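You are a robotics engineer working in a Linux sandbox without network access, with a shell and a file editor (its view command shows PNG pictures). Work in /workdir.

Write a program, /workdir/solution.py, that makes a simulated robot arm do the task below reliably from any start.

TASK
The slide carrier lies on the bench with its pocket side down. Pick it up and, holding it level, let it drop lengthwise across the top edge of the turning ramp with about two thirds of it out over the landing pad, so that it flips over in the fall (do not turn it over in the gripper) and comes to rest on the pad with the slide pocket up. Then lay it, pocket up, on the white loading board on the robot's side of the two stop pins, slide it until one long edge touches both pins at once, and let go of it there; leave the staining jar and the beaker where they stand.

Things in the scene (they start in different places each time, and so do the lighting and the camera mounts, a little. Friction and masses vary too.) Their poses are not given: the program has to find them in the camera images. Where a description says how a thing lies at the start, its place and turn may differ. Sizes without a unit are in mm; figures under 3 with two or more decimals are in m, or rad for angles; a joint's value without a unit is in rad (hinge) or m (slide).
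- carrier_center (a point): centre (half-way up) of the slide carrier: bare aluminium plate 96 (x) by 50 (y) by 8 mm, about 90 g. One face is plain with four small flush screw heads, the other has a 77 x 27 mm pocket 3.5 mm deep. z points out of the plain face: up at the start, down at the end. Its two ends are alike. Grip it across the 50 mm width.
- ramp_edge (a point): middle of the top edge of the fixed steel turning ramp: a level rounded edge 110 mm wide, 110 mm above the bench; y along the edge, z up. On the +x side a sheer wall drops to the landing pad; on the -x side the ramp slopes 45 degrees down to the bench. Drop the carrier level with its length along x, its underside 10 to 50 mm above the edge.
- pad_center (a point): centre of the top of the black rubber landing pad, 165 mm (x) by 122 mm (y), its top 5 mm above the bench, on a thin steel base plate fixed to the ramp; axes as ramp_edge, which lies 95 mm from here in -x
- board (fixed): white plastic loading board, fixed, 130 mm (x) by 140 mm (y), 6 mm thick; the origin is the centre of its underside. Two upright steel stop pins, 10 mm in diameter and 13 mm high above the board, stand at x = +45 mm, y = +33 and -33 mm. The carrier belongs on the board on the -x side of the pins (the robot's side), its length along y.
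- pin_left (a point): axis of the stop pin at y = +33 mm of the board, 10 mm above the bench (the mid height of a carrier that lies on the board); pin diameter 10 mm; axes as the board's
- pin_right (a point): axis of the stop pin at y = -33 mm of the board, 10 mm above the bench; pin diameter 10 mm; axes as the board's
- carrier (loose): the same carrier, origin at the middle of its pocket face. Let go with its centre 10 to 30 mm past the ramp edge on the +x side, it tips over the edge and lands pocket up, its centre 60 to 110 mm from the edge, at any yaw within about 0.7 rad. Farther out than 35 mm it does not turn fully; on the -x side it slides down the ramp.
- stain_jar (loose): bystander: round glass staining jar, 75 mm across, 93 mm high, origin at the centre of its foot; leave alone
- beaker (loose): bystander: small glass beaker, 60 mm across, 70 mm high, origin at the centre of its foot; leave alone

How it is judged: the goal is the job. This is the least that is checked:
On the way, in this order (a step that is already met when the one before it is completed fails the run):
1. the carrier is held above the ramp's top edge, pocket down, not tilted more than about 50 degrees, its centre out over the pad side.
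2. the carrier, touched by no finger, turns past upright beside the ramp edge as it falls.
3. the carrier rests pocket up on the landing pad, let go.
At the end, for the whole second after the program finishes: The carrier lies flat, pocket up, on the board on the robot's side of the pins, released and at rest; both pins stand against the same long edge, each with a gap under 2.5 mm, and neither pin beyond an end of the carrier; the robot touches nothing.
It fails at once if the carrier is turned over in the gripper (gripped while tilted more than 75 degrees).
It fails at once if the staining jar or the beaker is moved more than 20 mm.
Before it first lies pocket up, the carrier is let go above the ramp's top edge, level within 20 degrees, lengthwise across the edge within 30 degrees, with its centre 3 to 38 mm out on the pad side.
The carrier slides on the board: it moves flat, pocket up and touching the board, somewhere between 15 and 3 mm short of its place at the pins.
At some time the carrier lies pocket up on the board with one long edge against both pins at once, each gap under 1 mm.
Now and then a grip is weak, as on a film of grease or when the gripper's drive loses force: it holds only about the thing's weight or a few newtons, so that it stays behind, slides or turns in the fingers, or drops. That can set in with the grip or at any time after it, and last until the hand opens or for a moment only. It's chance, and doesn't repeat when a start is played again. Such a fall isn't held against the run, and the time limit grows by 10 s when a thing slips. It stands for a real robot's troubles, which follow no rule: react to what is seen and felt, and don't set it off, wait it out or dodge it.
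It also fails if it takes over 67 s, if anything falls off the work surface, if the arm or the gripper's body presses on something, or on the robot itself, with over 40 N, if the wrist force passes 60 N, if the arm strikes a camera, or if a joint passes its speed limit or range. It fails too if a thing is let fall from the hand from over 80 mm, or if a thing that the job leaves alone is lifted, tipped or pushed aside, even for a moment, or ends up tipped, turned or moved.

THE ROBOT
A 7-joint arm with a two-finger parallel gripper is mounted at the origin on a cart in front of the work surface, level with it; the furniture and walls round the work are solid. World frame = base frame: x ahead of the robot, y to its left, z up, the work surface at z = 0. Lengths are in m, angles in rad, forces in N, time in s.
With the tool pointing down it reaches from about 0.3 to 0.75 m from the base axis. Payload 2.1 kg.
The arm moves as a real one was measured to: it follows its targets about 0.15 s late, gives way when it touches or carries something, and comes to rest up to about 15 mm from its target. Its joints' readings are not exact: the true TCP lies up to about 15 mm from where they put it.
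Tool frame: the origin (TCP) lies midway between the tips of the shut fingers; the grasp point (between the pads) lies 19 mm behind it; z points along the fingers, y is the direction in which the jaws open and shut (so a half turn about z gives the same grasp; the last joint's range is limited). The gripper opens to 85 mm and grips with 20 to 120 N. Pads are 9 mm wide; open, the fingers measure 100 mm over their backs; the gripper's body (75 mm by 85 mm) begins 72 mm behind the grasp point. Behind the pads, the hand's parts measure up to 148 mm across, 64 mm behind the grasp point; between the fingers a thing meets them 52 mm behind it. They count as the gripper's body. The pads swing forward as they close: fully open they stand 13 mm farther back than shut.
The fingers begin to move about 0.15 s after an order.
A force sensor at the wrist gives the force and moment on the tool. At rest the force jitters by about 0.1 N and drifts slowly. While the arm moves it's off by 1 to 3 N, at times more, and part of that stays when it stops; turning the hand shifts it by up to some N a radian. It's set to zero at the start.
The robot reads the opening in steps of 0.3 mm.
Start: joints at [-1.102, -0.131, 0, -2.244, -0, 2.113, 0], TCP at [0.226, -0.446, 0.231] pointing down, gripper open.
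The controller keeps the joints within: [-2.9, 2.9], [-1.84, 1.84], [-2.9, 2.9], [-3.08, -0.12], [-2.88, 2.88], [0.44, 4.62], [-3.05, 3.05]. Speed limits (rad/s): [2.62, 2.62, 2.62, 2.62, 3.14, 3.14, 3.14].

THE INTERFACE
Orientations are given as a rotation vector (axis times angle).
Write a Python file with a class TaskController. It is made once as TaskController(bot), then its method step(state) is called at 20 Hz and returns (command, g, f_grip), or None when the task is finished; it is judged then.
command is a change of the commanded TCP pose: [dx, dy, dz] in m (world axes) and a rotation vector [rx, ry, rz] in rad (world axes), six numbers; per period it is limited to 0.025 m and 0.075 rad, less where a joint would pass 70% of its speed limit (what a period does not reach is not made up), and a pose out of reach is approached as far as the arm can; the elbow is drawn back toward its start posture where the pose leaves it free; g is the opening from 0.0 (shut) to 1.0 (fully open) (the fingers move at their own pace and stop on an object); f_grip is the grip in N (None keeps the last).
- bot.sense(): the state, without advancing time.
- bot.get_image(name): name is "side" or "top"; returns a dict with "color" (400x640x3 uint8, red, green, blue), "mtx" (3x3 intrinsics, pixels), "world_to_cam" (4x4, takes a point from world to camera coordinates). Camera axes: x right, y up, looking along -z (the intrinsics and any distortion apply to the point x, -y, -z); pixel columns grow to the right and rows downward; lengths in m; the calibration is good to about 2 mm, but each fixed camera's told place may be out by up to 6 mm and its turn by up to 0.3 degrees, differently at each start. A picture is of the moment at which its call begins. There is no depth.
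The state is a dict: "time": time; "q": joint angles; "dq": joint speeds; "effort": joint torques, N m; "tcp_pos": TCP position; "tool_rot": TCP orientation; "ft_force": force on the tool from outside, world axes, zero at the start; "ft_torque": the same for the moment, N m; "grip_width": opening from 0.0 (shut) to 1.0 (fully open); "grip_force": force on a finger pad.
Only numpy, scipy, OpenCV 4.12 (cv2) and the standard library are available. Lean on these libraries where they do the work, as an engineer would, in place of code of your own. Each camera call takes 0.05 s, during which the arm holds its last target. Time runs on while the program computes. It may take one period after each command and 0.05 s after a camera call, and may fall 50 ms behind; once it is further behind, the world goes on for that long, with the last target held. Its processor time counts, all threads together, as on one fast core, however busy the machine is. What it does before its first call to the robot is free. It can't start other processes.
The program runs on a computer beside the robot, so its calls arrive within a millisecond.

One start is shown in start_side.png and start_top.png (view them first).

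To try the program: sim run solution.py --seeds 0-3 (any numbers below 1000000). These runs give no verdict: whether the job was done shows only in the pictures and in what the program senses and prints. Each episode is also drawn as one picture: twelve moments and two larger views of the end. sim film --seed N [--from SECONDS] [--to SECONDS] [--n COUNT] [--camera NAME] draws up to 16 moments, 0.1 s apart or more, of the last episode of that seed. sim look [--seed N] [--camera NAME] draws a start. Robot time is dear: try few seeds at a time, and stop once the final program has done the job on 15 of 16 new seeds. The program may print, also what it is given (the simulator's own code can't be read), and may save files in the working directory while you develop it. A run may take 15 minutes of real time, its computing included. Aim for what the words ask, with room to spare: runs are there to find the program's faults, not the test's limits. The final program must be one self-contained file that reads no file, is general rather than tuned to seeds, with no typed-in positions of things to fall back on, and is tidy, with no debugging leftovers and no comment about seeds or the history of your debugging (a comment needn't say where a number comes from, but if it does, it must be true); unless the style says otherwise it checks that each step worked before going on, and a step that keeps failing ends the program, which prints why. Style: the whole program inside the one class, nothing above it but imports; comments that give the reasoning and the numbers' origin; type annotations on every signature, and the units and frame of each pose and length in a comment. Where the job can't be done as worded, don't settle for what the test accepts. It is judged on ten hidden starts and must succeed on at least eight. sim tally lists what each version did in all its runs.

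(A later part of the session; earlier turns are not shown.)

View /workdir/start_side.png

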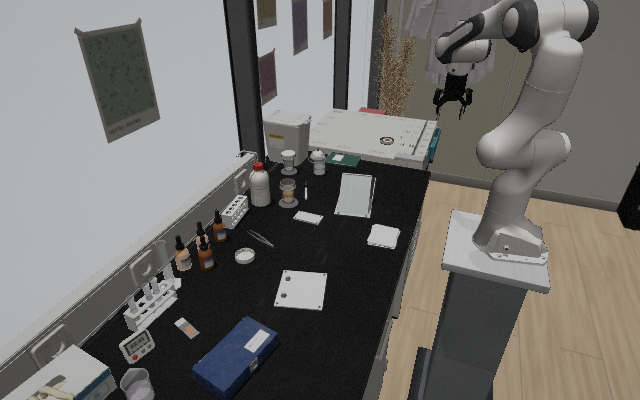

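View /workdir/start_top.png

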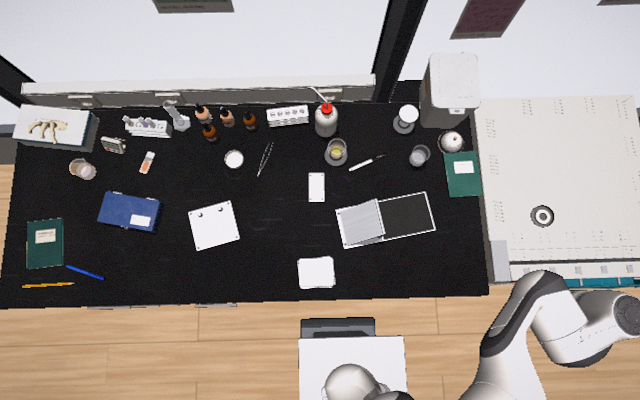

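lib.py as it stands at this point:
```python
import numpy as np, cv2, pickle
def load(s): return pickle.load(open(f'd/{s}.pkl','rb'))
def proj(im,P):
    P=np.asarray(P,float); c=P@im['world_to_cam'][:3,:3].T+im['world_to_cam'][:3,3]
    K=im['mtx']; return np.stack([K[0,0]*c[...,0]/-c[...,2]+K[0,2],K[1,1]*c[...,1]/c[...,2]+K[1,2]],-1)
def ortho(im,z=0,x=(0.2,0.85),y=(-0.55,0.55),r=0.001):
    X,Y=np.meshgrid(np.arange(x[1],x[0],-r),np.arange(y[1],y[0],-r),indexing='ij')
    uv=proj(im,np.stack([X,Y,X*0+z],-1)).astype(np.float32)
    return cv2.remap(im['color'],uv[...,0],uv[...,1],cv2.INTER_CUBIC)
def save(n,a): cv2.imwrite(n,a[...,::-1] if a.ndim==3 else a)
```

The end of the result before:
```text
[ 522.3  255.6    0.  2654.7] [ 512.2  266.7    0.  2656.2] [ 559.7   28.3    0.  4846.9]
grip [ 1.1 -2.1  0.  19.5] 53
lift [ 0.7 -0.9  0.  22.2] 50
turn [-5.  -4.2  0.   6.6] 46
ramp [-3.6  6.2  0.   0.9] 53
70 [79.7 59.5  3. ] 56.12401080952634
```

```bash
cd /workdir; cat > solution.py <<'E'
from collections import deque
from typing import Any, Generator, Iterator, NamedTuple, Optional, Sequence

import cv2
import numpy as np
from scipy.ndimage import gaussian_filter1d, map_coordinates
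from scipy.optimize import least_squares
from scipy.spatial.transform import Rotation


class TaskController:
    """Flips the slide carrier over the ramp, then slides it against the board's pins.

    Units: m, rad, N and s, unless a comment says pixels or grey levels (0 to 255).
    Frames: the "scene" frame is the world as the top camera sees it, the "arm" frame is the
    world as the joint readings give it. Each may be over 10 mm out, so their offset is
    measured on the way: in z by touch, in x and y by watching the held carrier.
    A pose is [x, y, z, yaw, pitch] in the scene frame. Its origin is the centre of the
    underside for the carrier and the board, and the bench under the top edge for the ramp.
    Actions are generators that yield once per control period.
    """

    class Setback(Exception):
        """A step did not work; look at the scene again and retry."""

    class Failure(Exception):
        """The job cannot go on."""

    class View(NamedTuple):
        grey: np.ndarray  # picture, grey levels
        camera: np.ndarray  # 3x4 projection, scene frame (m) to pixels

    class Plate(NamedTuple):
        length: float  # m, along the thing's own x
        width: float  # m, along its y
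        height: float  # m
        middle: float = 0.0  # m, x of the plate's centre in the thing's own frame

    # Sizes in m, from the task description.
    CARRIER = Plate(0.096, 0.050, 0.008)
    BOARD = Plate(0.130, 0.140, 0.006)
    PAD = Plate(0.165, 0.122, 0.005, 0.095)  # ramp frame
    EDGE_HEIGHT = 0.110
    SEAT_X = 0.045 - 0.005 - 0.025  # board frame: pin axis - pin radius - half the carrier
    FULL_OPENING = 0.085
    # Sizes in m, measured in the top camera's pictures.
    RAMP_BASE = Plate(0.300, 0.130, 0.002, 0.0315)  # ramp frame; 4 mm rim round the pad
    SCREW = (0.040, 0.018)  # carrier frame, |x| and |y| of the screw heads

    PERIOD = 0.05  # s
    GRIP_FORCE = 60.0  # N, mid range and far above the carrier's 0.9 N weight
    DROP_OUT = 0.018  # m past the edge: about two thirds out, well inside the given 10-30 mm
    DROP_GAP = 0.018  # m above the edge; low in the given 10-50 mm for a gentle fall
    CARRY_Z = 0.145  # m, scene: clears the ramp (110 mm) and the jar (93 mm) when sagging
    SLIDE = 0.025  # m from where the carrier is laid down to its seat at the pins
    MAX_SETBACKS = 4  # more retries than this would not fit in the time limit

    def __init__(self, bot: Any) -> None:
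        self.bot = bot
        self.state = bot.sense()
        # Wanted TCP position (m, arm frame) and yaw of the downward tool's x axis (rad).
        self.goal = np.array(self.state["tcp_pos"])
        self.yaw = self._tool_yaw()
        self.opening = self.FULL_OPENING  # m
        # The arm trails its target by about four periods (measured), so errors are taken
        # against the goal of that time. trim is their integral: xyz (m), rotation (rad).
        self.past_goals = deque([(self.goal.copy(), self.yaw)], maxlen=4)
        self.trim = np.zeros(6)
        self.sent = (self.goal.copy(), Rotation.from_rotvec(self.state["tool_rot"]))
        self.forces = deque(maxlen=12)  # recent wrist forces, N, world axes
        self.holding = False
        self.misses = 0  # grips in a row that closed on nothing
        # Kalman filter, in m, for scene minus arm position: a shift in x and y (camera), a
        # radial and a tangential part (joints), and the carrier's place along the tool's x.
        # The 5 mm priors are a third of the largest errors that the task states.
        self.offsets = np.zeros(5)
        self.offsets_cov = np.eye(5) * 0.005**2
        self.z_bias: Optional[float] = None  # m, arm z minus scene z, known after a touch
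        self.hang = 0.0  # m, TCP's arm z minus the held carrier's scene z
        self.job = self._job()

    def step(self, state: dict) -> Optional[tuple[np.ndarray, float, float]]:
        """Runs the job for one period and turns its goal into a pose change (m, rad, world)."""
        self.state = state
        self.forces.append(np.array(state["ft_force"]))
        try:
            next(self.job)
        except StopIteration:
            return None
        except self.Failure as reason:
            print(f"Giving up: {reason}")
            return None
        self.past_goals.append((self.goal.copy(), self.yaw))
        position = self.goal + self.trim[:3]
        turn = Rotation.from_rotvec(self.trim[3:]) * self._pointing_down(self.yaw)
        command = np.r_[position - self.sent[0], (turn * self.sent[1].inv()).as_rotvec()]
        self.sent = (position, turn)
        return command, self.opening / self.FULL_OPENING, self.GRIP_FORCE

    # ------------------------------------------------------------------ the job

    def _job(self) -> Iterator[None]:
        """Acts, stands back, looks, and chooses the next action from how the carrier lies."""
        carrier = self._survey()
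        pocket_up = flipped = False
        setbacks = 0
        while True:
            loading = pocket_up and flipped
            trouble = None
            try:
                yield from self._pick(carrier)
                yield from self._load_board() if loading else self._drop_on_edge()
            except self.Setback as reason:
                trouble = str(reason)
            yield from self._stand_back()
            carrier, pocket_up = self._find_carrier()
            if trouble is None and loading:
                if self._is_seated(carrier):
                    print("Done: the carrier lies against both pins.")
                    return
                trouble = "the carrier is not seen at the pins"
            elif trouble is None:
                flipped = pocket_up
                if flipped:
                    continue
                trouble = "the carrier landed pocket down"
            setbacks += 1
            if setbacks > self.MAX_SETBACKS:
                raise self.Failure(trouble)
            print(f"Retrying at {self.state['time']:.1f} s: {trouble}")

    def _pick(self, carrier: np.ndarray) -> Iterator[None]:
        """Grips the carrier, lying at the given pose, across its width and lifts it."""
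        # Closing on nothing means that a finger came down on top of the carrier: try 12 mm
        # to either side, which is less than the open jaws' 17 mm of play.
        sidestep = (0.0, 0.012, -0.012)[self.misses % 3]
        spot = self._to_scene(carrier, [self._grip_place(carrier), sidestep, 0.0])
        yaw = self._hand_yaw(carrier)
        xy = spot[:2] - self._offset_model(spot, yaw)[:, :4] @ self.offsets[:4]
        open_back = self._tip_setback(self.FULL_OPENING)
        # Fingertip height from which to feel for the surface: above the arm's 15 mm error
        # the first time, 10 mm once that error is known.
        hover = 0.022 if self.z_bias is None else self.z_bias + 0.010
        yield from self._move([*xy, self.CARRY_Z + 0.015], yaw)
        yield from self._move([*xy, spot[2] + hover - open_back + 0.012], exact=True)
        yield from self._move([*xy, spot[2] + hover - open_back], exact=True)
        yield from self._settle(0.002)
        if not (yield from self._feel([0, 0, -1], 0.050)):
            raise self.Setback("no surface was felt beside the carrier")
        z_bias = self.goal[2] + open_back - spot[2]
        # The tips swing forward as they close: rise so that they end 1 mm off the surface.
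        rise = open_back - self._tip_setback(self.CARRIER.width) + 0.001
        yield from self._move(self.goal + [0, 0, rise], exact=True)
        yield from self._settle(0.001)
        self.opening = 0.0
        yield from self._wait(0.7)
        if not self._jaws_on_carrier():
            self.misses += 1
            raise self.Setback("the fingers did not close on the carrier's width")
        self.holding, self.misses, self.z_bias = True, 0, z_bias
        self.hang = self.state["tcp_pos"][2] - carrier[2]
        # A new grip: forget the old place in the hand. Closing moves the carrier sideways
        # only, so its place along its length is still the one that the camera saw.
        self.offsets[4] = self.offsets_cov[4, :] = self.offsets_cov[:, 4] = 0.0
        self.offsets_cov[4, 4] = 0.030**2
        self._learn_offsets(carrier, self._tool_yaw(), 0.001)
        yield from self._move([*xy, self.CARRY_Z + self.hang])

    def _grip_place(self, carrier: np.ndarray) -> float:
        """Where to grip (m, carrier's x): the middle, unless the ramp's wall is in the way."""
        x, y, _ = self._to_local(self.ramp, carrier[:3])
        if x < 0 or abs(y) > 0.130:  # half the wall plus half the hand
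            return 0.0
        turn = carrier[3] - self.ramp[3]
        cos, sin = abs(np.cos(turn)), abs(np.sin(turn))
        # Reach toward the wall of the knuckles (148 mm across, taken as 40 mm thick) and of
        # the body (75 by 85 mm), plus 12 mm for the rounded edge and the arm's error.
        needed = max(0.074 * sin + 0.020 * cos, 0.0425 * sin + 0.0375 * cos) + 0.012
        return float(np.copysign(np.clip((needed - x) / max(cos, 0.1), 0, 0.030), np.cos(turn)))

    def _drop_on_edge(self) -> Iterator[None]:
        """Lets the held carrier fall, level and lengthwise, across the ramp's top edge."""
        release = self._pose_on(self.ramp, [self.DROP_OUT, 0, self.EDGE_HEIGHT + self.DROP_GAP])
        yield from self._inspect_grip(release)
        yield from self._carry(release, self.CARRY_Z)
        yield from self._carry(release, release[2], exact=True)
        yield from self._settle(0.001)
        yield from self._let_go(self.FULL_OPENING)

    def _load_board(self) -> Iterator[None]:
        """Lays the held carrier on the board, slides it to the pins and lets go."""
        start = self._pose_on(self.board, [self.SEAT_X - self.SLIDE, 0, self.BOARD.height])
        start[3] += np.pi / 2
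        yield from self._inspect_grip(start)
        yield from self._lay_down(start, 0.015)
        # With 3 mm of play on each side the carrier lies on its own weight and can swivel.
        # The rear finger pushes between the pins, so it only stops when both pins bear.
        yield from self._let_go(self.CARRIER.width + 0.006)
        forward = np.array([np.cos(self.board[3]), np.sin(self.board[3]), 0.0])
        before = self.goal.copy()
        stopped = yield from self._feel(forward, self.SLIDE + 0.025)
        if not stopped or abs((self.goal - before) @ forward - self.SLIDE - 0.003) > 0.012:
            raise self.Setback("the pins were not felt where they should be")
        yield from self._move(self.goal - 0.002 * forward)
        yield from self._let_go(self.FULL_OPENING)

    def _inspect_grip(self, target: np.ndarray) -> Iterator[None]:
        """Measures, near the target pose, how the carrier sits in the hand.

        The arm hides it from the top camera, so the side camera is used, with the height
        taken from the arm. A carrier that has turned in the fingers is a setback.
        """
        yaw = self._hand_yaw(target)
        station = self._dark_station(target)
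        yield from self._move(self._tcp_for(station, yaw), yaw)
        yield from self._settle(0.003)
        tcp, yaw = self.state["tcp_pos"], self._tool_yaw()
        xy = tcp[:2] + self._offset_model(tcp, yaw) @ self.offsets
        view = self.View(self._look("side").grey, self.side.camera)
        expected = np.r_[xy, tcp[2] - self.hang, yaw, 0.0]
        seen, support = self._fit(view, expected, self.CARRIER, free=(0, 1, 3, 4))
        if support < 0.45 or abs(seen[4]) > np.radians(10):
            raise self.Setback("the carrier has turned in the fingers")
        self.offsets_cov[4, 4] += max(np.linalg.norm(seen[:2] - xy) - 0.010, 0.0) ** 2
        # The camera looks down at about 30 degrees: depth is half as sharp as breadth, and
        # takes on twice any error in height.
        sight = seen[:3] - self._eye(view)
        bearing = np.arctan2(sight[1], sight[0])
        self._learn_offsets(seen, bearing + np.pi / 2, 0.001)
        self._learn_offsets(seen, bearing, 0.0025)

    def _lay_down(self, pose: np.ndarray, gap: float) -> Iterator[None]:
        """Lowers the held carrier onto a pose, feeling its way over the last gap (m)."""
        yield from self._carry(pose, self.CARRY_Z)
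        yield from self._carry(pose, pose[2] + gap, exact=True)
        yield from self._settle(0.002)
        if not (yield from self._feel([0, 0, -1], gap + 0.020)):
            raise self.Setback("no surface was felt under the carrier")

    def _stand_back(self) -> Iterator[None]:
        """Empties the hand and takes the arm out of the top camera's view of the work."""
        if self.holding:
            try:
                # Its first place on the bench is known to be clear. A tilted carrier hangs
                # down by up to half its length.
                yield from self._rise()
                yield from self._lay_down(self.clear_spot, self.CARRIER.length / 2 + 0.005)
            except self.Setback as reason:
                print(f"While putting the carrier down: {reason}")
        if self.opening < self.FULL_OPENING:
            yield from self._let_go(self.FULL_OPENING)
        yield from self._rise()
        # The camera hangs over the board's side of the ramp, so an arm swung past the pad
        # hides only the bench beyond it.
        azimuth = np.arctan2(self.ramp[1], self.ramp[0]) - 0.5
        aside = [0.42 * np.cos(azimuth), 0.42 * np.sin(azimuth), 0.2]  # m, arm frame
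        yield from self._move(aside, self._hand_yaw(self.ramp), guarded=False)
        yield from self._wait(0.2)

    # ------------------------------------------------------------------ arm and hand

    def _tick(self, trimmed: Sequence[float] = (0, 0, 0)) -> Iterator[None]:
        """One period. Joint friction leaves the arm millimetres short, so the error is
        integrated along the world axes flagged in trimmed, and then in orientation too."""
        if any(trimmed):
            self.trim += 0.15 * np.r_[trimmed, 1, 1, 1] * self._error(*self.past_goals[0])
        yield
        if self.holding and not self._jaws_on_carrier():
            self.holding = False
            raise self.Setback("the carrier slipped out of the fingers")

    def _wait(self, duration: float) -> Iterator[None]:
        """Holds the target for a duration (s)."""
        for _ in range(round(duration / self.PERIOD)):
            yield from self._tick()

    def _move(self, position: Sequence[float], yaw: Optional[float] = None,
              exact: bool = False, guarded: bool = True) -> Iterator[None]:
        """Moves the TCP in a line to a position (m, arm frame) and yaw (rad).

        Exact moves are slower and trimmed. Guarded moves stop at an unexpected force.
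        """
        start, start_yaw, force = self.goal.copy(), self.yaw, self.forces[-1]
        way = np.asarray(position) - start
        turn = 0.0 if yaw is None else yaw - start_yaw
        # A half cosine peaks at pi^2 / 2 * way / duration^2. These accelerations (m/s^2)
        # keep overshoot small and the steps inside the command limits.
        acceleration = 0.3 if exact else 0.7
        distance = np.linalg.norm(way)
        duration = max(np.pi * np.sqrt(distance / 2 / acceleration), distance / 0.3, abs(turn) / 0.9)
        count = int(duration / self.PERIOD) + 1
        for share in (1 - np.cos(np.pi * np.arange(1, count + 1) / count)) / 2:
            self.goal, self.yaw = start + share * way, start_yaw + share * turn
            yield from self._tick((exact,) * 3)
            # 20 N is well above the sensor's error and half of what the hand may press with.
            if guarded and np.linalg.norm(self.forces[-1]) > np.linalg.norm(force) + 20:
                self.goal = np.array(self.state["tcp_pos"])
                raise self.Setback("the hand ran into something")

    def _carry(self, pose: np.ndarray, z: float, exact: bool = False) -> Iterator[None]:
        """Brings the held carrier over a pose, its underside at height z (m, scene)."""
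        yaw = self._hand_yaw(pose)
        yield from self._move(self._tcp_for(np.r_[pose[:2], z], yaw), yaw, exact)

    def _rise(self) -> Iterator[None]:
        """Goes straight up to the carrying height."""
        z = max(self.goal[2], self.CARRY_Z + (self.z_bias or 0.0))
        yield from self._move([*self.goal[:2], z], guarded=False)

    def _settle(self, tolerance: float) -> Iterator[None]:
        """Trims for up to 2 s, until the height is within tolerance (m), the place within
        twice that, and the orientation within 10 mrad per mm of it, three periods running."""
        limits = tolerance * np.array([2, 2, 1, 10, 10, 10])
        calm = 0
        for _ in range(round(2.0 / self.PERIOD)):
            yield from self._tick((1, 1, 1))
            calm = calm + 1 if np.all(abs(self._error(self.goal, self.yaw)) < limits) else 0
            if calm == 3:
                return

    def _feel(self, direction: Sequence[float], reach: float) -> Generator[None, None, bool]:
        """Creeps along a level or vertical unit direction (world) for at most reach (m).

        Returns whether it met something, and then leaves the goal at the contact.
        """
        direction = np.asarray(direction, float)
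        trimmed = (1, 1, 0) if direction[2] else (0, 0, 1)
        stride = 0.014 * self.PERIOD  # at 20 mm/s, meeting the bench gave a 12 N knock
        baseline = np.median(self.forces, axis=0)
        for _ in range(round(reach / stride)):
            self.goal = self.goal + stride * direction
            yield from self._tick(trimmed)
            # The sensor errs by up to 3 N in motion; a true contact also outlasts a pause.
            for _ in range(4):
                if (baseline - self.forces[-1]) @ direction < 3.5:
                    break
                yield from self._tick()
            else:
                lead = ((self.goal - self.state["tcp_pos"]) @ direction) * direction
                self.goal = self.goal - lead
                return True
        return False

    def _let_go(self, opening: float) -> Iterator[None]:
        """Opens the jaws to an opening (m) and waits until they are there."""
        self.holding, self.opening = False, opening
        yield from self._wait(0.6)

    def _jaws_on_carrier(self) -> bool:
        """Whether the opening fits the carrier's width; squeezed, that reads about 46 mm."""
        return 0.040 < self.state["grip_width"] * self.FULL_OPENING < 0.054

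    def _error(self, position: np.ndarray, yaw: float) -> np.ndarray:
        """From the TCP as read to a position and yaw: xyz (m), rotation vector (rad), world."""
        turn = self._pointing_down(yaw) * Rotation.from_rotvec(self.state["tool_rot"]).inv()
        return np.r_[position - self.state["tcp_pos"], turn.as_rotvec()]

    def _tool_yaw(self) -> float:
        """Yaw (rad, world) of the tool's x axis, along which a held carrier lies."""
        x, y, _ = Rotation.from_rotvec(self.state["tool_rot"]).apply([1, 0, 0])
        return float(np.arctan2(y, x))

    @staticmethod
    def _pointing_down(yaw: float) -> Rotation:
        """Orientation of the downward tool with its x axis at a yaw (rad, world)."""
        return Rotation.from_euler("xz", [np.pi, yaw])

    @staticmethod
    def _hand_yaw(pose: np.ndarray) -> float:
        """Tool yaw (rad, world) for a carrier pose. Of the two equal grasps it takes the one
        with the last joint (azimuth minus yaw) at 1.25 rad +- a quarter turn: inside the
        joint's range, and the ramp and the board need no half turn between them."""
        middle = np.arctan2(pose[1], pose[0]) - 1.25
        return float(middle + (pose[3] - middle + np.pi / 2) % np.pi - np.pi / 2)

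    @staticmethod
    def _tip_setback(opening: float) -> float:
        """How far (m) the fingertips stand behind the TCP at an opening (m): an arc of 57 mm
        radius, which gives about the stated 13 mm when fully open."""
        return float(0.057 - np.sqrt(0.057**2 - (opening / 2 - 0.005) ** 2))

    # ------------------------------------------------------------------ scene to arm

    @staticmethod
    def _offset_model(point: np.ndarray, yaw: float) -> np.ndarray:
        """2x5 map from the offsets to carrier xy (scene) minus TCP xy (arm) near a point (m)."""
        x, y = point[:2] / np.linalg.norm(point[:2])
        return np.array([[1, 0, x, -y, np.cos(yaw)], [0, 1, y, x, np.sin(yaw)]])

    def _learn_offsets(self, carrier: np.ndarray, bearing: float, sigma: float) -> None:
        """Kalman update from the held carrier's pose, good to sigma (m) along a bearing (rad)."""
        tcp = self.state["tcp_pos"]
        along = np.array([np.cos(bearing), np.sin(bearing)])
        row = along @ self._offset_model(tcp, self._tool_yaw())
        gain = self.offsets_cov @ row / (row @ self.offsets_cov @ row + sigma**2)
        self.offsets += gain * (along @ (carrier[:2] - tcp[:2]) - row @ self.offsets)
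        self.offsets_cov -= np.outer(gain, row @ self.offsets_cov)

    def _tcp_for(self, point: np.ndarray, yaw: float) -> np.ndarray:
        """TCP position (m, arm) that puts the held carrier's origin at a point (m, scene)."""
        xy = point[:2] - self._offset_model(point, yaw) @ self.offsets
        return np.r_[xy, point[2] + self.hang]

    @staticmethod
    def _to_scene(pose: np.ndarray, points: Any) -> np.ndarray:
        """Takes points (m) from a pose's own frame to the scene frame."""
        return Rotation.from_euler("ZY", pose[3:]).apply(points) + pose[:3]

    @staticmethod
    def _to_local(pose: np.ndarray, points: np.ndarray) -> np.ndarray:
        """Takes points (m) from the scene frame to a pose's own frame."""
        return Rotation.from_euler("ZY", pose[3:]).apply(points - pose[:3], inverse=True)

    def _pose_on(self, pose: np.ndarray, point: Sequence[float]) -> np.ndarray:
        """The pose with the same axes at a point (m) of a pose's own frame."""
        return np.r_[self._to_scene(pose, point), pose[3:]]

    # ------------------------------------------------------------------ reading the scene

    def _survey(self) -> np.ndarray:
        """Finds the ramp and the board, keeps the empty scene, returns the carrier's pose."""
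        top, side = self._look("top"), self._look("side")
        # All three are bright on a black bench. A top hat wider than the board (45 pixels)
        # removes the bench's uneven sheen.
        relief = cv2.morphologyEx(top.grey, cv2.MORPH_TOPHAT, np.ones((61, 61)))
        bright = self.View(np.clip((relief - 30) / 40, 0, 1), top.camera)
        poses = []
        for name, plate in (("ramp", self.RAMP_BASE), ("board", self.BOARD), ("carrier", self.CARRIER)):
            centred = plate._replace(middle=0.0)
            pose, support = self._fit(top, self._search(bright, centred), centred)
            if support < 0.6:
                raise self.Failure(f"the {name} is not to be seen")
            poses.append(pose)
        base, self.board, carrier = poses
        # An outline leaves a half turn open. The ramp's +x end is the black pad, and the
        # board's -x side faces the robot.
        ahead, behind = self._sample(top, self._to_scene(base, [[0.09, 0, 0], [-0.09, 0, 0]]))
        if ahead > behind:
            base[3] += np.pi
        self.ramp = self._pose_on(base, [-self.RAMP_BASE.middle, 0, 0])
        if self._to_local(self.board, np.zeros(3))[0] > 0:
            self.board[3] += np.pi
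        self.clear_spot = carrier
        self.plain_face_mark = self._screw_contrast(top, carrier)
        self.top = self._without_carrier(top, carrier)
        self.side = self._without_carrier(self._align_camera(side, carrier), carrier)
        return carrier

    def _find_carrier(self) -> tuple[np.ndarray, bool]:
        """The loose carrier's pose, from what differs from the empty scene, and whether its
        pocket is up."""
        top = self._look("top")
        change = self.View(abs(top.grey - self.top.grey), top.camera)
        pose = self._search(self.View(np.clip((change.grey - 6) / 20, 0, 1), top.camera), self.CARRIER)
        for owner, plate in ((self.ramp, self.PAD), (self.board, self.BOARD)):
            if self._lies_on(pose, owner, plate):
                pose[2] = plate.height
        pose, support = self._fit(change, pose, self.CARRIER)
        if support < 0.4:
            raise self.Failure("the carrier is not to be seen any more")
        return pose, self._screw_contrast(top, pose) < self.plain_face_mark / 2

    def _lies_on(self, carrier: np.ndarray, owner: np.ndarray, plate: Plate) -> bool:
        """Whether the carrier's centre is over a plate of the thing at the owner pose."""
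        x, y, _ = self._to_local(owner, carrier[:3])
        return abs(x - plate.middle) < plate.length / 2 and abs(y) < plate.width / 2

    def _is_seated(self, carrier: np.ndarray) -> bool:
        """Whether the carrier's pose is at the pins, as nearly as the camera can tell."""
        x, y, _ = self._to_local(self.board, carrier[:3])
        return abs(x - self.SEAT_X) < 0.003 and abs(y) < 0.013 and abs(np.cos(carrier[3] - self.board[3])) < 0.06

    def _screw_contrast(self, view: View, carrier: np.ndarray) -> float:
        """Share by which the screw heads' places are darker than the carrier's face."""
        signs = np.array([[1, 1], [1, -1], [-1, 1], [-1, -1]])
        screws = np.c_[signs * self.SCREW, np.full(4, self.CARRIER.height)]
        heads = self._sample(view, self._to_scene(carrier, screws))
        face = self._sample(view, self._to_scene(carrier, screws * [0.6, 0.3, 1]))
        return float(1 - np.median(heads / face))

    def _dark_station(self, target: np.ndarray) -> np.ndarray:
        """The point (m, scene) at carrying height, near a target pose, where the side camera
        sees the held carrier against the black bench."""
        steps = np.arange(-0.20, 0.201, 0.02)
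        shifts = np.array([[x, y, 0.0] for x in steps for y in steps])
        pose = np.r_[target[:2], self.CARRY_Z, target[3:]]
        stations = pose[:3] + shifts
        # The outline with 10 mm to spare all round; the bench is under 70 grey levels.
        halo = self.Plate(self.CARRIER.length + 0.02, self.CARRIER.width + 0.02, 0.0)
        outline = self._to_scene(pose, self._outline(halo)[0])
        clutter = (self._sample(self.side, outline + shifts[:, None]) > 70).mean(axis=1)
        # A wholly cluttered outline counts as a 0.6 m detour. Stay well within reach, and
        # far enough from the bench's front edge that a slipping carrier lands on the bench.
        cost = 0.6 * clutter + np.linalg.norm(shifts, axis=1)
        cost[(np.hypot(*stations[:, :2].T) > 0.68) | (stations[:, 0] < min(target[0], 0.38))] = np.inf
        return stations[cost.argmin()]

    def _align_camera(self, view: View, carrier: np.ndarray) -> View:
        """Corrects the side camera's pose so that it agrees with the scene frame."""
        def corrected(error: np.ndarray) -> "TaskController.View":
            # error is in units of the cameras' stated 6 mm and 0.3 degrees.
            change = np.eye(4)
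            change[:3, :3] = Rotation.from_rotvec(np.radians(0.3) * error[3:]).as_matrix()
            change[:3, 3] = eye - change[:3, :3] @ eye + 0.006 * error[:3]
            return self.View(view.grey, view.camera @ change)

        def misfit(error: np.ndarray) -> np.ndarray:
            gaps = ((self._project(corrected(error), points) - pixels) * normals).sum(axis=1)
            return np.r_[gaps, 0.5 * error]

        eye, error = self._eye(view), np.zeros(6)
        things = ((carrier, self.CARRIER), (self.board, self.BOARD), (self.ramp, self.RAMP_BASE))
        for reach in (8.0, 3.0, 1.5):  # pixels
            found = [self._edges(corrected(error), pose, plate, reach) for pose, plate in things]
            points, pixels, normals = map(np.concatenate, zip(*found))
            error = least_squares(misfit, error, loss="cauchy", f_scale=reach / 3).x
        return corrected(error)

    def _without_carrier(self, view: View, carrier: np.ndarray) -> View:
        """The view with the carrier at its pose painted over with the bench round it."""
        outline = self._project(view, self._to_scene(carrier, self._outline(self.CARRIER)[0]))
        mask = cv2.fillPoly(np.zeros(view.grey.shape, np.uint8), [outline.round().astype(np.int32)], 1)
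        mask = cv2.dilate(mask, np.ones((9, 9)))
        around = cv2.dilate(mask, np.ones((5, 5))) > mask
        return self.View(np.where(mask, np.median(view.grey[around]), view.grey), view.camera)

    # ------------------------------------------------------------------ picture tools

    def _look(self, name: str) -> View:
        """A camera's view; two pictures are averaged against pixel noise."""
        shots = [self.bot.get_image(name) for _ in range(2)]
        grey = sum(cv2.cvtColor(np.float32(shot["color"]), cv2.COLOR_RGB2GRAY) for shot in shots)
        camera = shots[0]["mtx"] @ np.diag([1, -1, -1]) @ shots[0]["world_to_cam"][:3]
        return self.View(grey / len(shots), camera)

    def _search(self, mask: View, plate: Plate) -> np.ndarray:
        """Rough pose of the rectangle whose outline best matches a mask (0 to 1)."""
        # Map the bench within the arm's reach: x from 0.2 to 0.8 m, y from -0.6 to 0.6 m.
        cell = 0.003  # m, about one pixel of the top camera
        grid = np.array([[cell, 0, 0.2], [0, cell, -0.6], [0, 0, plate.height], [0, 0, 1]])
        bench = cv2.warpPerspective(mask.grey, mask.camera @ grid, (200, 400),
                                    flags=cv2.INTER_LINEAR | cv2.WARP_INVERSE_MAP)
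        bench = cv2.GaussianBlur(bench, (3, 3), 0)
        points, normals = self._outline(plate)
        half = int(np.hypot(plate.length, plate.width) / 2 / cell) + 4
        matches = []
        for yaw in np.arange(0, np.pi, 2.5 / half):  # corners move 2.5 cells a step
            pose = np.array([0, 0, 0, yaw, 0])
            kernel = np.zeros((2 * half + 1,) * 2, np.float32)
            for outward, weight in ((-0.002, 1), (0.006, -1)):  # set inside, clear outside
                cells = self._to_scene(pose, points + outward * normals) / cell + half
                columns, rows, _ = cells.round().astype(int).T
                np.add.at(kernel, (rows, columns), weight)
            _, score, _, place = cv2.minMaxLoc(cv2.filter2D(bench, -1, kernel, borderType=cv2.BORDER_REPLICATE))
            matches.append((score, *(grid @ [*place, 1])[:2], 0.0, yaw, 0.0))
        return np.array(max(matches)[1:])

    def _fit(self, view: View, guess: np.ndarray, plate: Plate,
             free: Sequence[int] = (0, 1, 3)) -> tuple[np.ndarray, float]:
        """Refines the free entries of a pose until a bright plate's outline lies on the
        picture's edges. Also returns the share of the outline that does, within 0.7 pixels."""
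        def misfit(values: np.ndarray) -> np.ndarray:
            pose[free] = values
            return ((self._project(view, self._to_scene(pose, local)) - pixels) * normals).sum(axis=1)

        pose, free = guess.copy(), list(free)
        for reach in (5.0, 2.5, 1.5):  # pixels
            points, pixels, normals = self._edges(view, pose, plate, reach)
            if len(points) <= len(free):
                return guess, 0.0
            local = self._to_local(pose, points)
            gaps = misfit(least_squares(misfit, pose[free], loss="cauchy", f_scale=reach / 4, x_scale="jac").x)
        return pose, float(np.sum(abs(gaps) < 0.7) / len(self._outline(plate)[0]))

    def _edges(self, view: View, pose: np.ndarray, plate: Plate,
               reach: float) -> tuple[np.ndarray, np.ndarray, np.ndarray]:
        """Seeks a step from bright to dark within reach (pixels) of a plate's silhouette.

        Returns the silhouette points that have one (m, scene), the steps' places (pixels)
        and the outward unit normals in the picture.
        """
        local, outward = self._outline(plate)
        outward = self._to_scene(pose, outward) - pose[:3]
        # Where a side face is in view, its lower edge is the silhouette.
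        local[((self._eye(view) - self._to_scene(pose, local)) * outward).sum(axis=1) > 0, 2] = 0
        points = self._to_scene(pose, local)
        pixels = self._project(view, points)
        along = np.cross(self._to_scene(pose, [0, 0, 1]) - pose[:3], outward)
        normals = (self._project(view, points + 0.001 * along) - pixels)[:, ::-1] * [-1, 1]
        normals /= np.linalg.norm(normals, axis=1, keepdims=True)
        steps = np.arange(-reach - 1, reach + 1.05, 0.1)
        probes = pixels[:, None] + steps[:, None] * normals[:, None]
        profiles = map_coordinates(view.grey, [probes[..., 1], probes[..., 0]], order=1)
        fall = -gaussian_filter1d(profiles, 4, order=1, mode="nearest") / 0.1
        best = fall.argmax(axis=1)
        # 10 grey levels a pixel is about four times the noise.
        found = (fall.max(axis=1) > 10) & (abs(steps[best]) < reach)
        return points[found], probes[found, best[found]], normals[found]

    @staticmethod
    def _outline(plate: Plate) -> tuple[np.ndarray, np.ndarray]:
        """Points 4 mm apart round a plate's top face (m, own frame), and outward normals."""
        corners = np.array([[-1, -1, 0], [1, -1, 0], [1, 1, 0], [-1, 1, 0]]) / 2
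        corners = corners * [plate.length, plate.width, 0] + [plate.middle, 0, plate.height]
        points, normals = [], []
        for start, end in zip(corners, np.roll(corners, -1, axis=0)):
            length = np.linalg.norm(end - start)
            side = np.linspace(start, end, round(length / 0.004) + 1)[1:-1]
            points.extend(side)
            normals.extend([np.cross(end - start, [0, 0, 1]) / length] * len(side))
        return np.array(points), np.array(normals)

    def _sample(self, view: View, points: np.ndarray) -> np.ndarray:
        """Grey levels at points (m, scene)."""
        pixels = self._project(view, points)
        return map_coordinates(view.grey, [pixels[..., 1], pixels[..., 0]], order=1)

    @staticmethod
    def _project(view: View, points: np.ndarray) -> np.ndarray:
        """Pixel columns and rows of points (m, scene)."""
        rays = points @ view.camera[:, :3].T + view.camera[:, 3]
        return rays[..., :2] / rays[..., 2:]

    @staticmethod
    def _eye(view: View) -> np.ndarray:
        """The camera's position (m, scene)."""
        return -np.linalg.solve(view.camera[:, :3], view.camera[:, 3])
E
cat > t6.py <<'E'
from lib import *
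from solution import *
import time
cv2.setNumThreads(1)
np.set_printoptions(precision=3,suppress=True,linewidth=200)
class B:
    def __init__(s,d): s.d=d
    def sense(s): return s.d['st']
    def get_image(s,n): return s.d[n]
if __name__=='__main__':
  acc=0
  for s in range(12):
    c=TaskController(B(load(s))); t=time.time(); car=c._survey(); t=time.time()-t
    sv=c.View(c._look('side').grey,c.side.camera); top=c._look('top')
    print(s,'%.2f'%t,car[[0,1,3]],c.board[[0,1,3]],c.ramp[[0,1,3]],'%.2f'%c.plain_face_mark,(c._fit(sv,car,c.CARRIER)[0]-car)[:2]*1e3,(c._fit(sv,c.board,c.BOARD)[0]-c.board)[:2]*1e3,'%.2f'%c._fit(top,c.ramp,c.RAMP_BASE)[1],(c._dark_station(c.ramp)-c.ramp[:3])[:2],(c._dark_station(c.board+[0,0,0,1.57,0])-c.board[:3])[:2])
    X,Y=np.meshgrid(np.arange(-55,56),np.arange(-30,31)); acc=acc+c._sample(top,c._to_scene(car,np.c_[X.ravel(),Y.ravel(),X.ravel()*0+8]/1e3)).reshape(X.shape)
  a=(acc+acc[::-1]+acc[:,::-1]+acc[::-1,::-1])/48; print(a[44:53,91:101].round())
  log,imgs=pickle.load(open('exp0.pkl','rb')); b=B(imgs['start']); c=TaskController(b); c._survey(); b.d=imgs['away']; p,u=c._find_carrier(); print(p,u,c._screw_contrast(c._look('top'),p))
E
python3 t6.py
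```

```text
0 1.05 [0.522 0.256 2.653] [0.452 0.409 6.179] [0.56  0.028 4.848] 0.30 [ 0.371 -0.036] [-0.113 -0.064] 0.92 [ 0.02 -0.  ] [-0. -0.]
1 1.05 [0.533 0.117 0.451] [0.485 0.274 0.141] [ 0.471 -0.2    4.658] 0.36 [0.224 0.701] [-0.109  0.043] 0.94 [0.06 0.2 ] [-0. -0.]
2 1.02 [0.451 0.241 2.732] [ 0.412  0.448 -0.034] [ 0.518 -0.062  4.446] 0.30 [ 0.357 -0.112] [-0.099 -0.   ] 0.91 [-0.   -0.02] [-0. -0.]
3 1.01 [0.456 0.195 0.083] [0.546 0.365 0.136] [ 0.518 -0.139  4.511] 0.40 [-0.652  0.189] [ 0.097 -0.045] 0.91 [-0.12  0.06] [-0. -0.]
4 0.99 [0.584 0.146 2.717] [0.457 0.451 0.11 ] [ 0.466 -0.17   4.513] 0.29 [1.536 0.841] [-0.034 -0.292] 0.93 [0.08 0.16] [-0. -0.]
5 1.03 [0.505 0.251 2.928] [0.348 0.42  0.005] [ 0.464 -0.121  4.437] 0.21 [1.286 1.877] [-0.179 -0.451] 0.93 [-0.08  0.04] [ 0.02 -0.  ]
6 0.83 [0.595 0.147 3.02 ] [0.407 0.27  0.285] [ 0.457 -0.153  4.615] 0.20 [ 1.335 -0.07 ] [-0.13   0.003] 0.91 [0.08 0.08] [-0. -0.]
7 0.60 [0.538 0.262 2.868] [ 0.48  -0.029  0.196] [ 0.49  -0.077  4.909] 0.29 [ 0.91 -0.43] [-0.069  0.35 ] 0.95 [-0.1   0.02] [0.08 0.04]
8 0.71 [0.527 0.151 0.288] [0.37  0.31  0.013] [ 0.462 -0.196  4.635] 0.25 [0.31  1.506] [-0.199 -0.165] 0.91 [0.08 0.18] [ 0.04 -0.  ]
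9 0.66 [0.614 0.133 0.271] [0.44  0.374 6.211] [ 0.547 -0.128  4.961] 0.23 [0.085 3.546] [-0.196 -2.519] 0.93 [-0.12  0.06] [-0. -0.]
10 0.60 [0.551 0.083 2.788] [0.428 0.342 0.049] [ 0.443 -0.201  4.917] 0.30 [1.043 0.616] [ 0.002 -0.04 ] 1.00 [0.06 0.2 ] [-0. -0.]
11 0.63 [0.484 0.08  2.67 ] [0.497 0.265 0.131] [ 0.411 -0.174  4.493] 0.28 [ 0.701 -0.195] [-0.055  0.02 ] 0.93 [0.08 0.16] [-0. -0.]
[[228. 225. 223. 222. 222. 223. 226. 229. 229. 225.]
 [225. 220. 215. 211. 211. 214. 219. 224. 227. 223.]
 [221. 212. 203. 196. 196. 200. 208. 217. 223. 221.]
 [216. 204. 190. 180. 178. 185. 197. 210. 219. 219.]
 [213. 198. 181. 167. 164. 172. 188. 204. 216. 217.]
 [212. 196. 179. 164. 160. 167. 184. 201. 214. 216.]
 [214. 200. 184. 170. 166. 173. 187. 204. 216. 218.]
 [217. 206. 193. 183. 178. 183. 194. 208. 217. 220.]
 [215. 208. 199. 191. 189. 192. 200. 210. 217. 217.]]
[ 0.629 -0.042  0.005  2.688  0.   ] True 0.010508298873901367
```

```bash
cd /workdir; cat > ed.py <<'E'
def rep(*pairs):
    s=open('solution.py').read()
    for a,b in pairs:
        assert s.count(a)==1,(s.count(a),a)
        s=s.replace(a,b)
    open('solution.py','w').write(s)
E
python3 - <<'E'
from ed import rep
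rep(("""            if support < 0.6:
                raise self.Failure(f"the {name} is not to be seen")
            poses.append(pose)
""","""            if support < 0.6:
                raise self.Failure(f"the {name} is not to be seen")
            poses.append(pose)
            bright = self._painted_out(bright, pose, centred)  # the slope resembles the board
"""),
("self._without_carrier(top, carrier)","self._painted_out(top, carrier, self.CARRIER)"),
("self._without_carrier(self._align_camera(side, carrier), carrier)","self._painted_out(self._align_camera(side, carrier), carrier, self.CARRIER)"),
('''    def _without_carrier(self, view: View, carrier: np.ndarray) -> View:
        """The view with the carrier at its pose painted over with the bench round it."""
        outline = self._project(view, self._to_scene(carrier, self._outline(self.CARRIER)[0]))
''','''    def _painted_out(self, view: View, pose: np.ndarray, plate: Plate) -> View:
        """The view with a plate at a pose painted over with the bench round it."""
        outline = self._project(view, self._to_scene(pose, self._outline(plate)[0]))
'''),
("""            points, pixels, normals = map(np.concatenate, zip(*found))
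""","""            # The ramp hides much of its base from this camera; only the foot is always clear.
            foot = self._to_local(self.ramp, found[-1][0])[:, 0] < -0.100
            found[-1] = [part[foot] for part in found[-1]]
            points, pixels, normals = map(np.concatenate, zip(*found))
"""))
E
python3 t6.py | head -12
cat > dev_tail.py <<'E'

import pickle
Base=TaskController
np.set_printoptions(precision=1,suppress=True,linewidth=200)
class TaskController(Base):
    def __init__(s,bot):
        s.L=[];s.I=[];s.tag=''
        class W:
            def sense(_): return bot.sense()
            def get_image(_,n):
                im=bot.get_image(n); s.I.append((n,s.state,im)); return im
        super().__init__(W())
    def P(s,*a): print('%.1f'%s.state['time'],*a)
    def dump(s): pickle.dump((s.L,s.I),open('last.pkl','wb'))
    def step(s,st):
        try: r=super().step(st)
        except Exception: s.dump(); raise
        s.L.append(dict(st,goal=s.goal.copy(),trim=s.trim.copy(),err=s._error(s.goal,s.yaw),op=s.opening))
        if r is None or (st['time']>66 and len(s.L)%60==0): s.dump()
        return r
    def _feel(s,d,r,*a):
        g=s.goal.copy(); ok=yield from super()._feel(d,r,*a)
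        s.P('feel',ok,'moved',(s.goal-g)*1e3,'z %.1f'%(s.goal[2]*1e3),'err',s._error(s.goal,s.yaw)*1e3); return ok
    def _learn_offsets(s,c,b,sg):
        tcp=s.state['tcp_pos']; inn=(c[:2]-tcp[:2]-s._offset_model(tcp,s._tool_yaw())@s.offsets)@[np.cos(b),np.sin(b)]
        super()._learn_offsets(c,b,sg); s.P('learn inn %.1f'%(inn*1e3),s.offsets*1e3,'zb %.1f hang %.1f w %.1f'%(s.z_bias*1e3,s.hang*1e3,s.state['grip_width']*85))
    def _fit(s,v,g,p,free=(0,1,3),**k):
        r=super()._fit(v,g,p,free,**k)
        if s.state['time']>1: s.P('fit',(r[0]-g)*1e3,'sup %.2f'%r[1])
        return r
    def _find_carrier(s,*a):
        r=super()._find_carrier(*a); p=r[0]; w=lambda a:(np.degrees(a)+90)%180-90
        s.P('FOUND ramp',s._to_local(s.ramp,p[:3])*1e3,'%.0f'%w(p[3]-s.ramp[3]),'board',s._to_local(s.board,p[:3])*1e3,'%.1f'%w(p[3]-s.board[3]+np.pi/2),r[1:]); return r
E
cat > go.sh <<'E'
cat solution.py dev_tail.py $EXTRA > dev.py; mkdir -p r
for s in "$@"; do sim run dev.py --seeds $s | grep -v -e '^1 run' -e printed: ; mv last.pkl r/$s.pkl; done
E
bash go.sh 1 5
```

```text
0 0.81 [0.522 0.256 2.653] [0.452 0.409 6.179] [0.56  0.028 4.848] 0.30 [ 0.301 -0.2  ] [-0.029  0.114] 0.92 [-0.   -0.02] [-0. -0.]
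1 0.73 [0.533 0.117 0.451] [0.485 0.274 0.141] [ 0.471 -0.2    4.658] 0.36 [0.032 0.486] [-0.024  0.129] 0.94 [0.06 0.2 ] [-0. -0.]
2 0.64 [0.451 0.241 2.732] [ 0.412  0.448 -0.034] [ 0.518 -0.062  4.446] 0.30 [ 0.038 -0.297] [-0.035  0.137] 0.91 [-0.   -0.02] [-0. -0.]
3 0.64 [0.456 0.195 0.083] [0.546 0.365 0.136] [ 0.518 -0.139  4.511] 0.40 [-0.508  0.199] [0.108 0.111] 0.91 [-0.12  0.06] [-0. -0.]
4 0.66 [0.584 0.146 2.717] [0.457 0.451 0.11 ] [ 0.466 -0.17   4.513] 0.29 [1.234 0.226] [-0.026 -0.051] 0.93 [0.08 0.16] [-0. -0.]
5 0.75 [0.505 0.251 2.928] [0.348 0.42  0.005] [ 0.464 -0.121  4.437] 0.21 [1.39  1.594] [-0.142 -0.169] 0.93 [-0.08  0.04] [ 0.02 -0.  ]
6 0.67 [0.595 0.147 3.02 ] [0.407 0.27  0.285] [ 0.457 -0.153  4.615] 0.20 [ 0.895 -0.311] [-0.177  0.323] 0.91 [0.08 0.08] [-0. -0.]
7 0.65 [0.538 0.262 2.868] [0.466 0.434 0.029] [ 0.49  -0.077  4.909] 0.29 [0.691 0.532] [-0.042  0.156] 0.95 [-0.1 -0. ] [-0. -0.]
8 0.63 [0.527 0.151 0.288] [0.37  0.31  0.013] [ 0.462 -0.196  4.635] 0.25 [0.324 0.938] [-0.128 -0.008] 0.91 [0.08 0.18] [ 0.04 -0.  ]
9 0.65 [0.614 0.133 0.271] [0.44  0.374 6.211] [ 0.547 -0.128  4.961] 0.23 [0.515 0.566] [-0.104 -0.025] 0.93 [-0.12  0.06] [-0. -0.]
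10 0.73 [0.551 0.083 2.788] [0.428 0.342 0.049] [ 0.443 -0.201  4.917] 0.30 [0.713 0.262] [-0.018  0.233] 1.00 [0.06 0.2 ] [-0. -0.]
11 0.70 [0.484 0.08  2.67 ] [0.497 0.265 0.131] [ 0.411 -0.174  4.493] 0.28 [ 0.3  -0.45] [-0.029  0.253] 0.93 [0.08 0.1 ] [-0. -0.]
seed 1: stopped at 67.00 s: out of time (67.0 s, 0.46 s of it while the program computed)
  peaks (forces smoothed over 0.04 s; joint_speed as a share of its limit): {'wrist_N': 13.41, 'joint_speed': 0.39}
    6.4 feel True moved [  0.    0.  -14.6] z -6.7 err [-0.1 -0.4  0.  -0.  -0.1  1.6]
    12.6 fit [ -0.6   0.9   0.  -36.7   0. ] sup 1.00
    12.6 FOUND ramp [-332.3   37.5    0. ] -63 board [  20.5 -148.6    0. ] -74.2 (False,)
    Retrying at 12.6 s: the fingers did not close on the carrier's width
    18.2 feel True moved [ 0.   0.  -6.9] z 1.0 err [-0.7  0.8  0.   6.3  2.1  0.9]
    24.3 fit [ -0.9  -1.4   0.  -56.1   0. ] sup 1.00
    24.3 FOUND ramp [-336.   37.    0.] -64 board [  20.7 -144.9    0. ] -75.3 (False,)
    Retrying at 24.3 s: the fingers did not close on the carrier's width
    30.2 feel True moved [  0.    0.  -14.7] z -6.8 err [-0.3  0.4  0.   2.4  0.8  6.2]
    32.2 learn inn 3.5 [0.1 0.  0.1 0.  3.3] zb 7.3 hang 6.2 w 45.8
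    35.8 fit [ -4.    9.3   0.  310.1  13.8] sup 0.60
    35.8 learn inn -1.2 [-0.3 -0.1 -0.3 -0.1  4.2] zb 7.3 hang 6.2 w 45.8
    35.8 learn inn -10.9 [-1.8  4.9 -1.7  4.   4.1] zb 7.3 hang 6.2 w 45.8
    41.9 fit [-1.1  2.2  0.   8.1  0. ] sup 1.00
    41.9 FOUND ramp [108.4 -26.4   5. ] -8 board [-127.7 -568.6    5. ] -19.5 (True,)
    46.4 feel True moved [  0.   0. -10.] z -1.7 err [-0.2  0.1  0.   0.1 -0.3  3.7]
    48.4 learn inn 1.4 [-1.8  4.9 -1.7  4.   1.4] zb 7.3 hang 7.6 w 45.5
    51.9 fit [-8.  -5.8  0.  35.7 18.5] sup 0.85
    51.9 learn inn -9.4 [-0.4 -2.  -5.4 16.2  7.8] zb 7.3 hang 7.6 w 45.5
    51.9 learn inn 1.1 [ 0.2 -1.9 -6.  16.1  8.2] zb 7.3 hang 7.6 w 45.5
    55.6 feel True moved [  0.    0.  -14.8] z 13.8 err [-0.3 -0.3  0.  -1.7  2.6 -0.7]
    59.2 feel True moved [36.4  5.2  0. ] z 13.8 err [ 0.4 -2.7 -1.1  3.1 -9.2 -0.1]
    63.4 fit [ -0.2  -3.4   0.  -62.8   0. ] sup 0.50
    63.4 FOUND ramp [-475.9   -5.9    6. ] 14 board [5.8 0.6 6. ] 2.5 (True,)
    Retrying at 63.4 s: the carrier is not seen at the pins
seed 1 drawn, picture: /workdir/pics/film_16_1.png
seed 5: stopped at 52.95 s: the force at the wrist passed 60 N (52.95 s, 0.36 s of it while the program computed)
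  peaks (forces smoothed over 0.04 s; joint_speed as a share of its limit): {'wrist_N': 60.35, 'joint_speed': 0.44}
    6.8 feel True moved [  0.    0.  -15.2] z -7.3 err [ 0.2 -0.   0.  -1.1 -0.2 -5. ]
    8.8 learn inn 2.5 [ 0.1 -0.   0.1 -0.   2.4] zb 6.8 hang 5.7 w 45.8
    12.1 fit [-12.2  -7.8   0.  114.   77.2] sup 0.82
    12.1 learn inn -13.6 [-4.8 -0.5 -4.4 -0.4 11.7] zb 6.8 hang 5.7 w 45.8
    12.1 learn inn -1.3 [-4.8  0.2 -4.6 -0.1 11.7] zb 6.8 hang 5.7 w 45.8
    16.6 fit [ -1.9   0.8   0.  -48.    0. ] sup 0.99
    16.6 FOUND ramp [ 91.4 -19.6   5. ] -18 board [  68.6 -623.1    5. ] -34.5 (True,)
    21.0 feel True moved [ 0.   0.  -9.9] z -2.2 err [-0.4 -0.4  0.   0.1  0.   0.1]
    23.0 learn inn -0.6 [-4.8  0.2 -4.6 -0.1 -0.5] zb 6.9 hang 7.0 w 48.2
    26.6 fit [-2.  -0.7  0.  -8.  57.9] sup 0.75
    26.6 learn inn -2.1 [-5.  -0.5 -4.5  2.2  1. ] zb 6.9 hang 7.0 w 45.0
    26.6 learn inn -0.1 [-5.1 -0.5 -4.5  2.2  1. ] zb 6.9 hang 7.0 w 45.0
    30.3 feel True moved [  0.    0.  -13.2] z 14.7 err [-0.4 -0.2  0.  -1.7  1.6  5.7]
    34.3 feel True moved [40.3  0.2  0. ] z 14.7 err [ 0.  -3.9 -0.3  3.6 -7.6 -0.9]
    38.5 fit [ 3.7 -4.1  0.  34.4  0. ] sup 0.46
    38.5 FOUND ramp [ 196.7 -208.4    0. ] -76 board [-142.  -671.9    0. ] 87.4 (True,)
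    Retrying at 38.5 s: the pins were not felt where they should be
    45.9 feel False moved [  0.    0.  -49.7] z -46.9 err [ 0.   0.  -3.  -0.  -0.2 -0.2]
    48.8 fit [  2.   -7.6   0.  -90.3   0. ] sup 0.49
    48.8 FOUND ramp [394.8   7.9   0. ] 18 board [  10.9 -922.2    0. ] 2.2 (True,)
    Retrying at 48.8 s: no surface was felt beside the carrier
seed 5 drawn, picture: /workdir/pics/film_17_5.png
mv: cannot stat 'last.pkl': No such file or directory
mv: cannot stat 'last.pkl': No such file or directory
```

View /workdir/pics/film_16_1.png

View /workdir/pics/film_17_5.png

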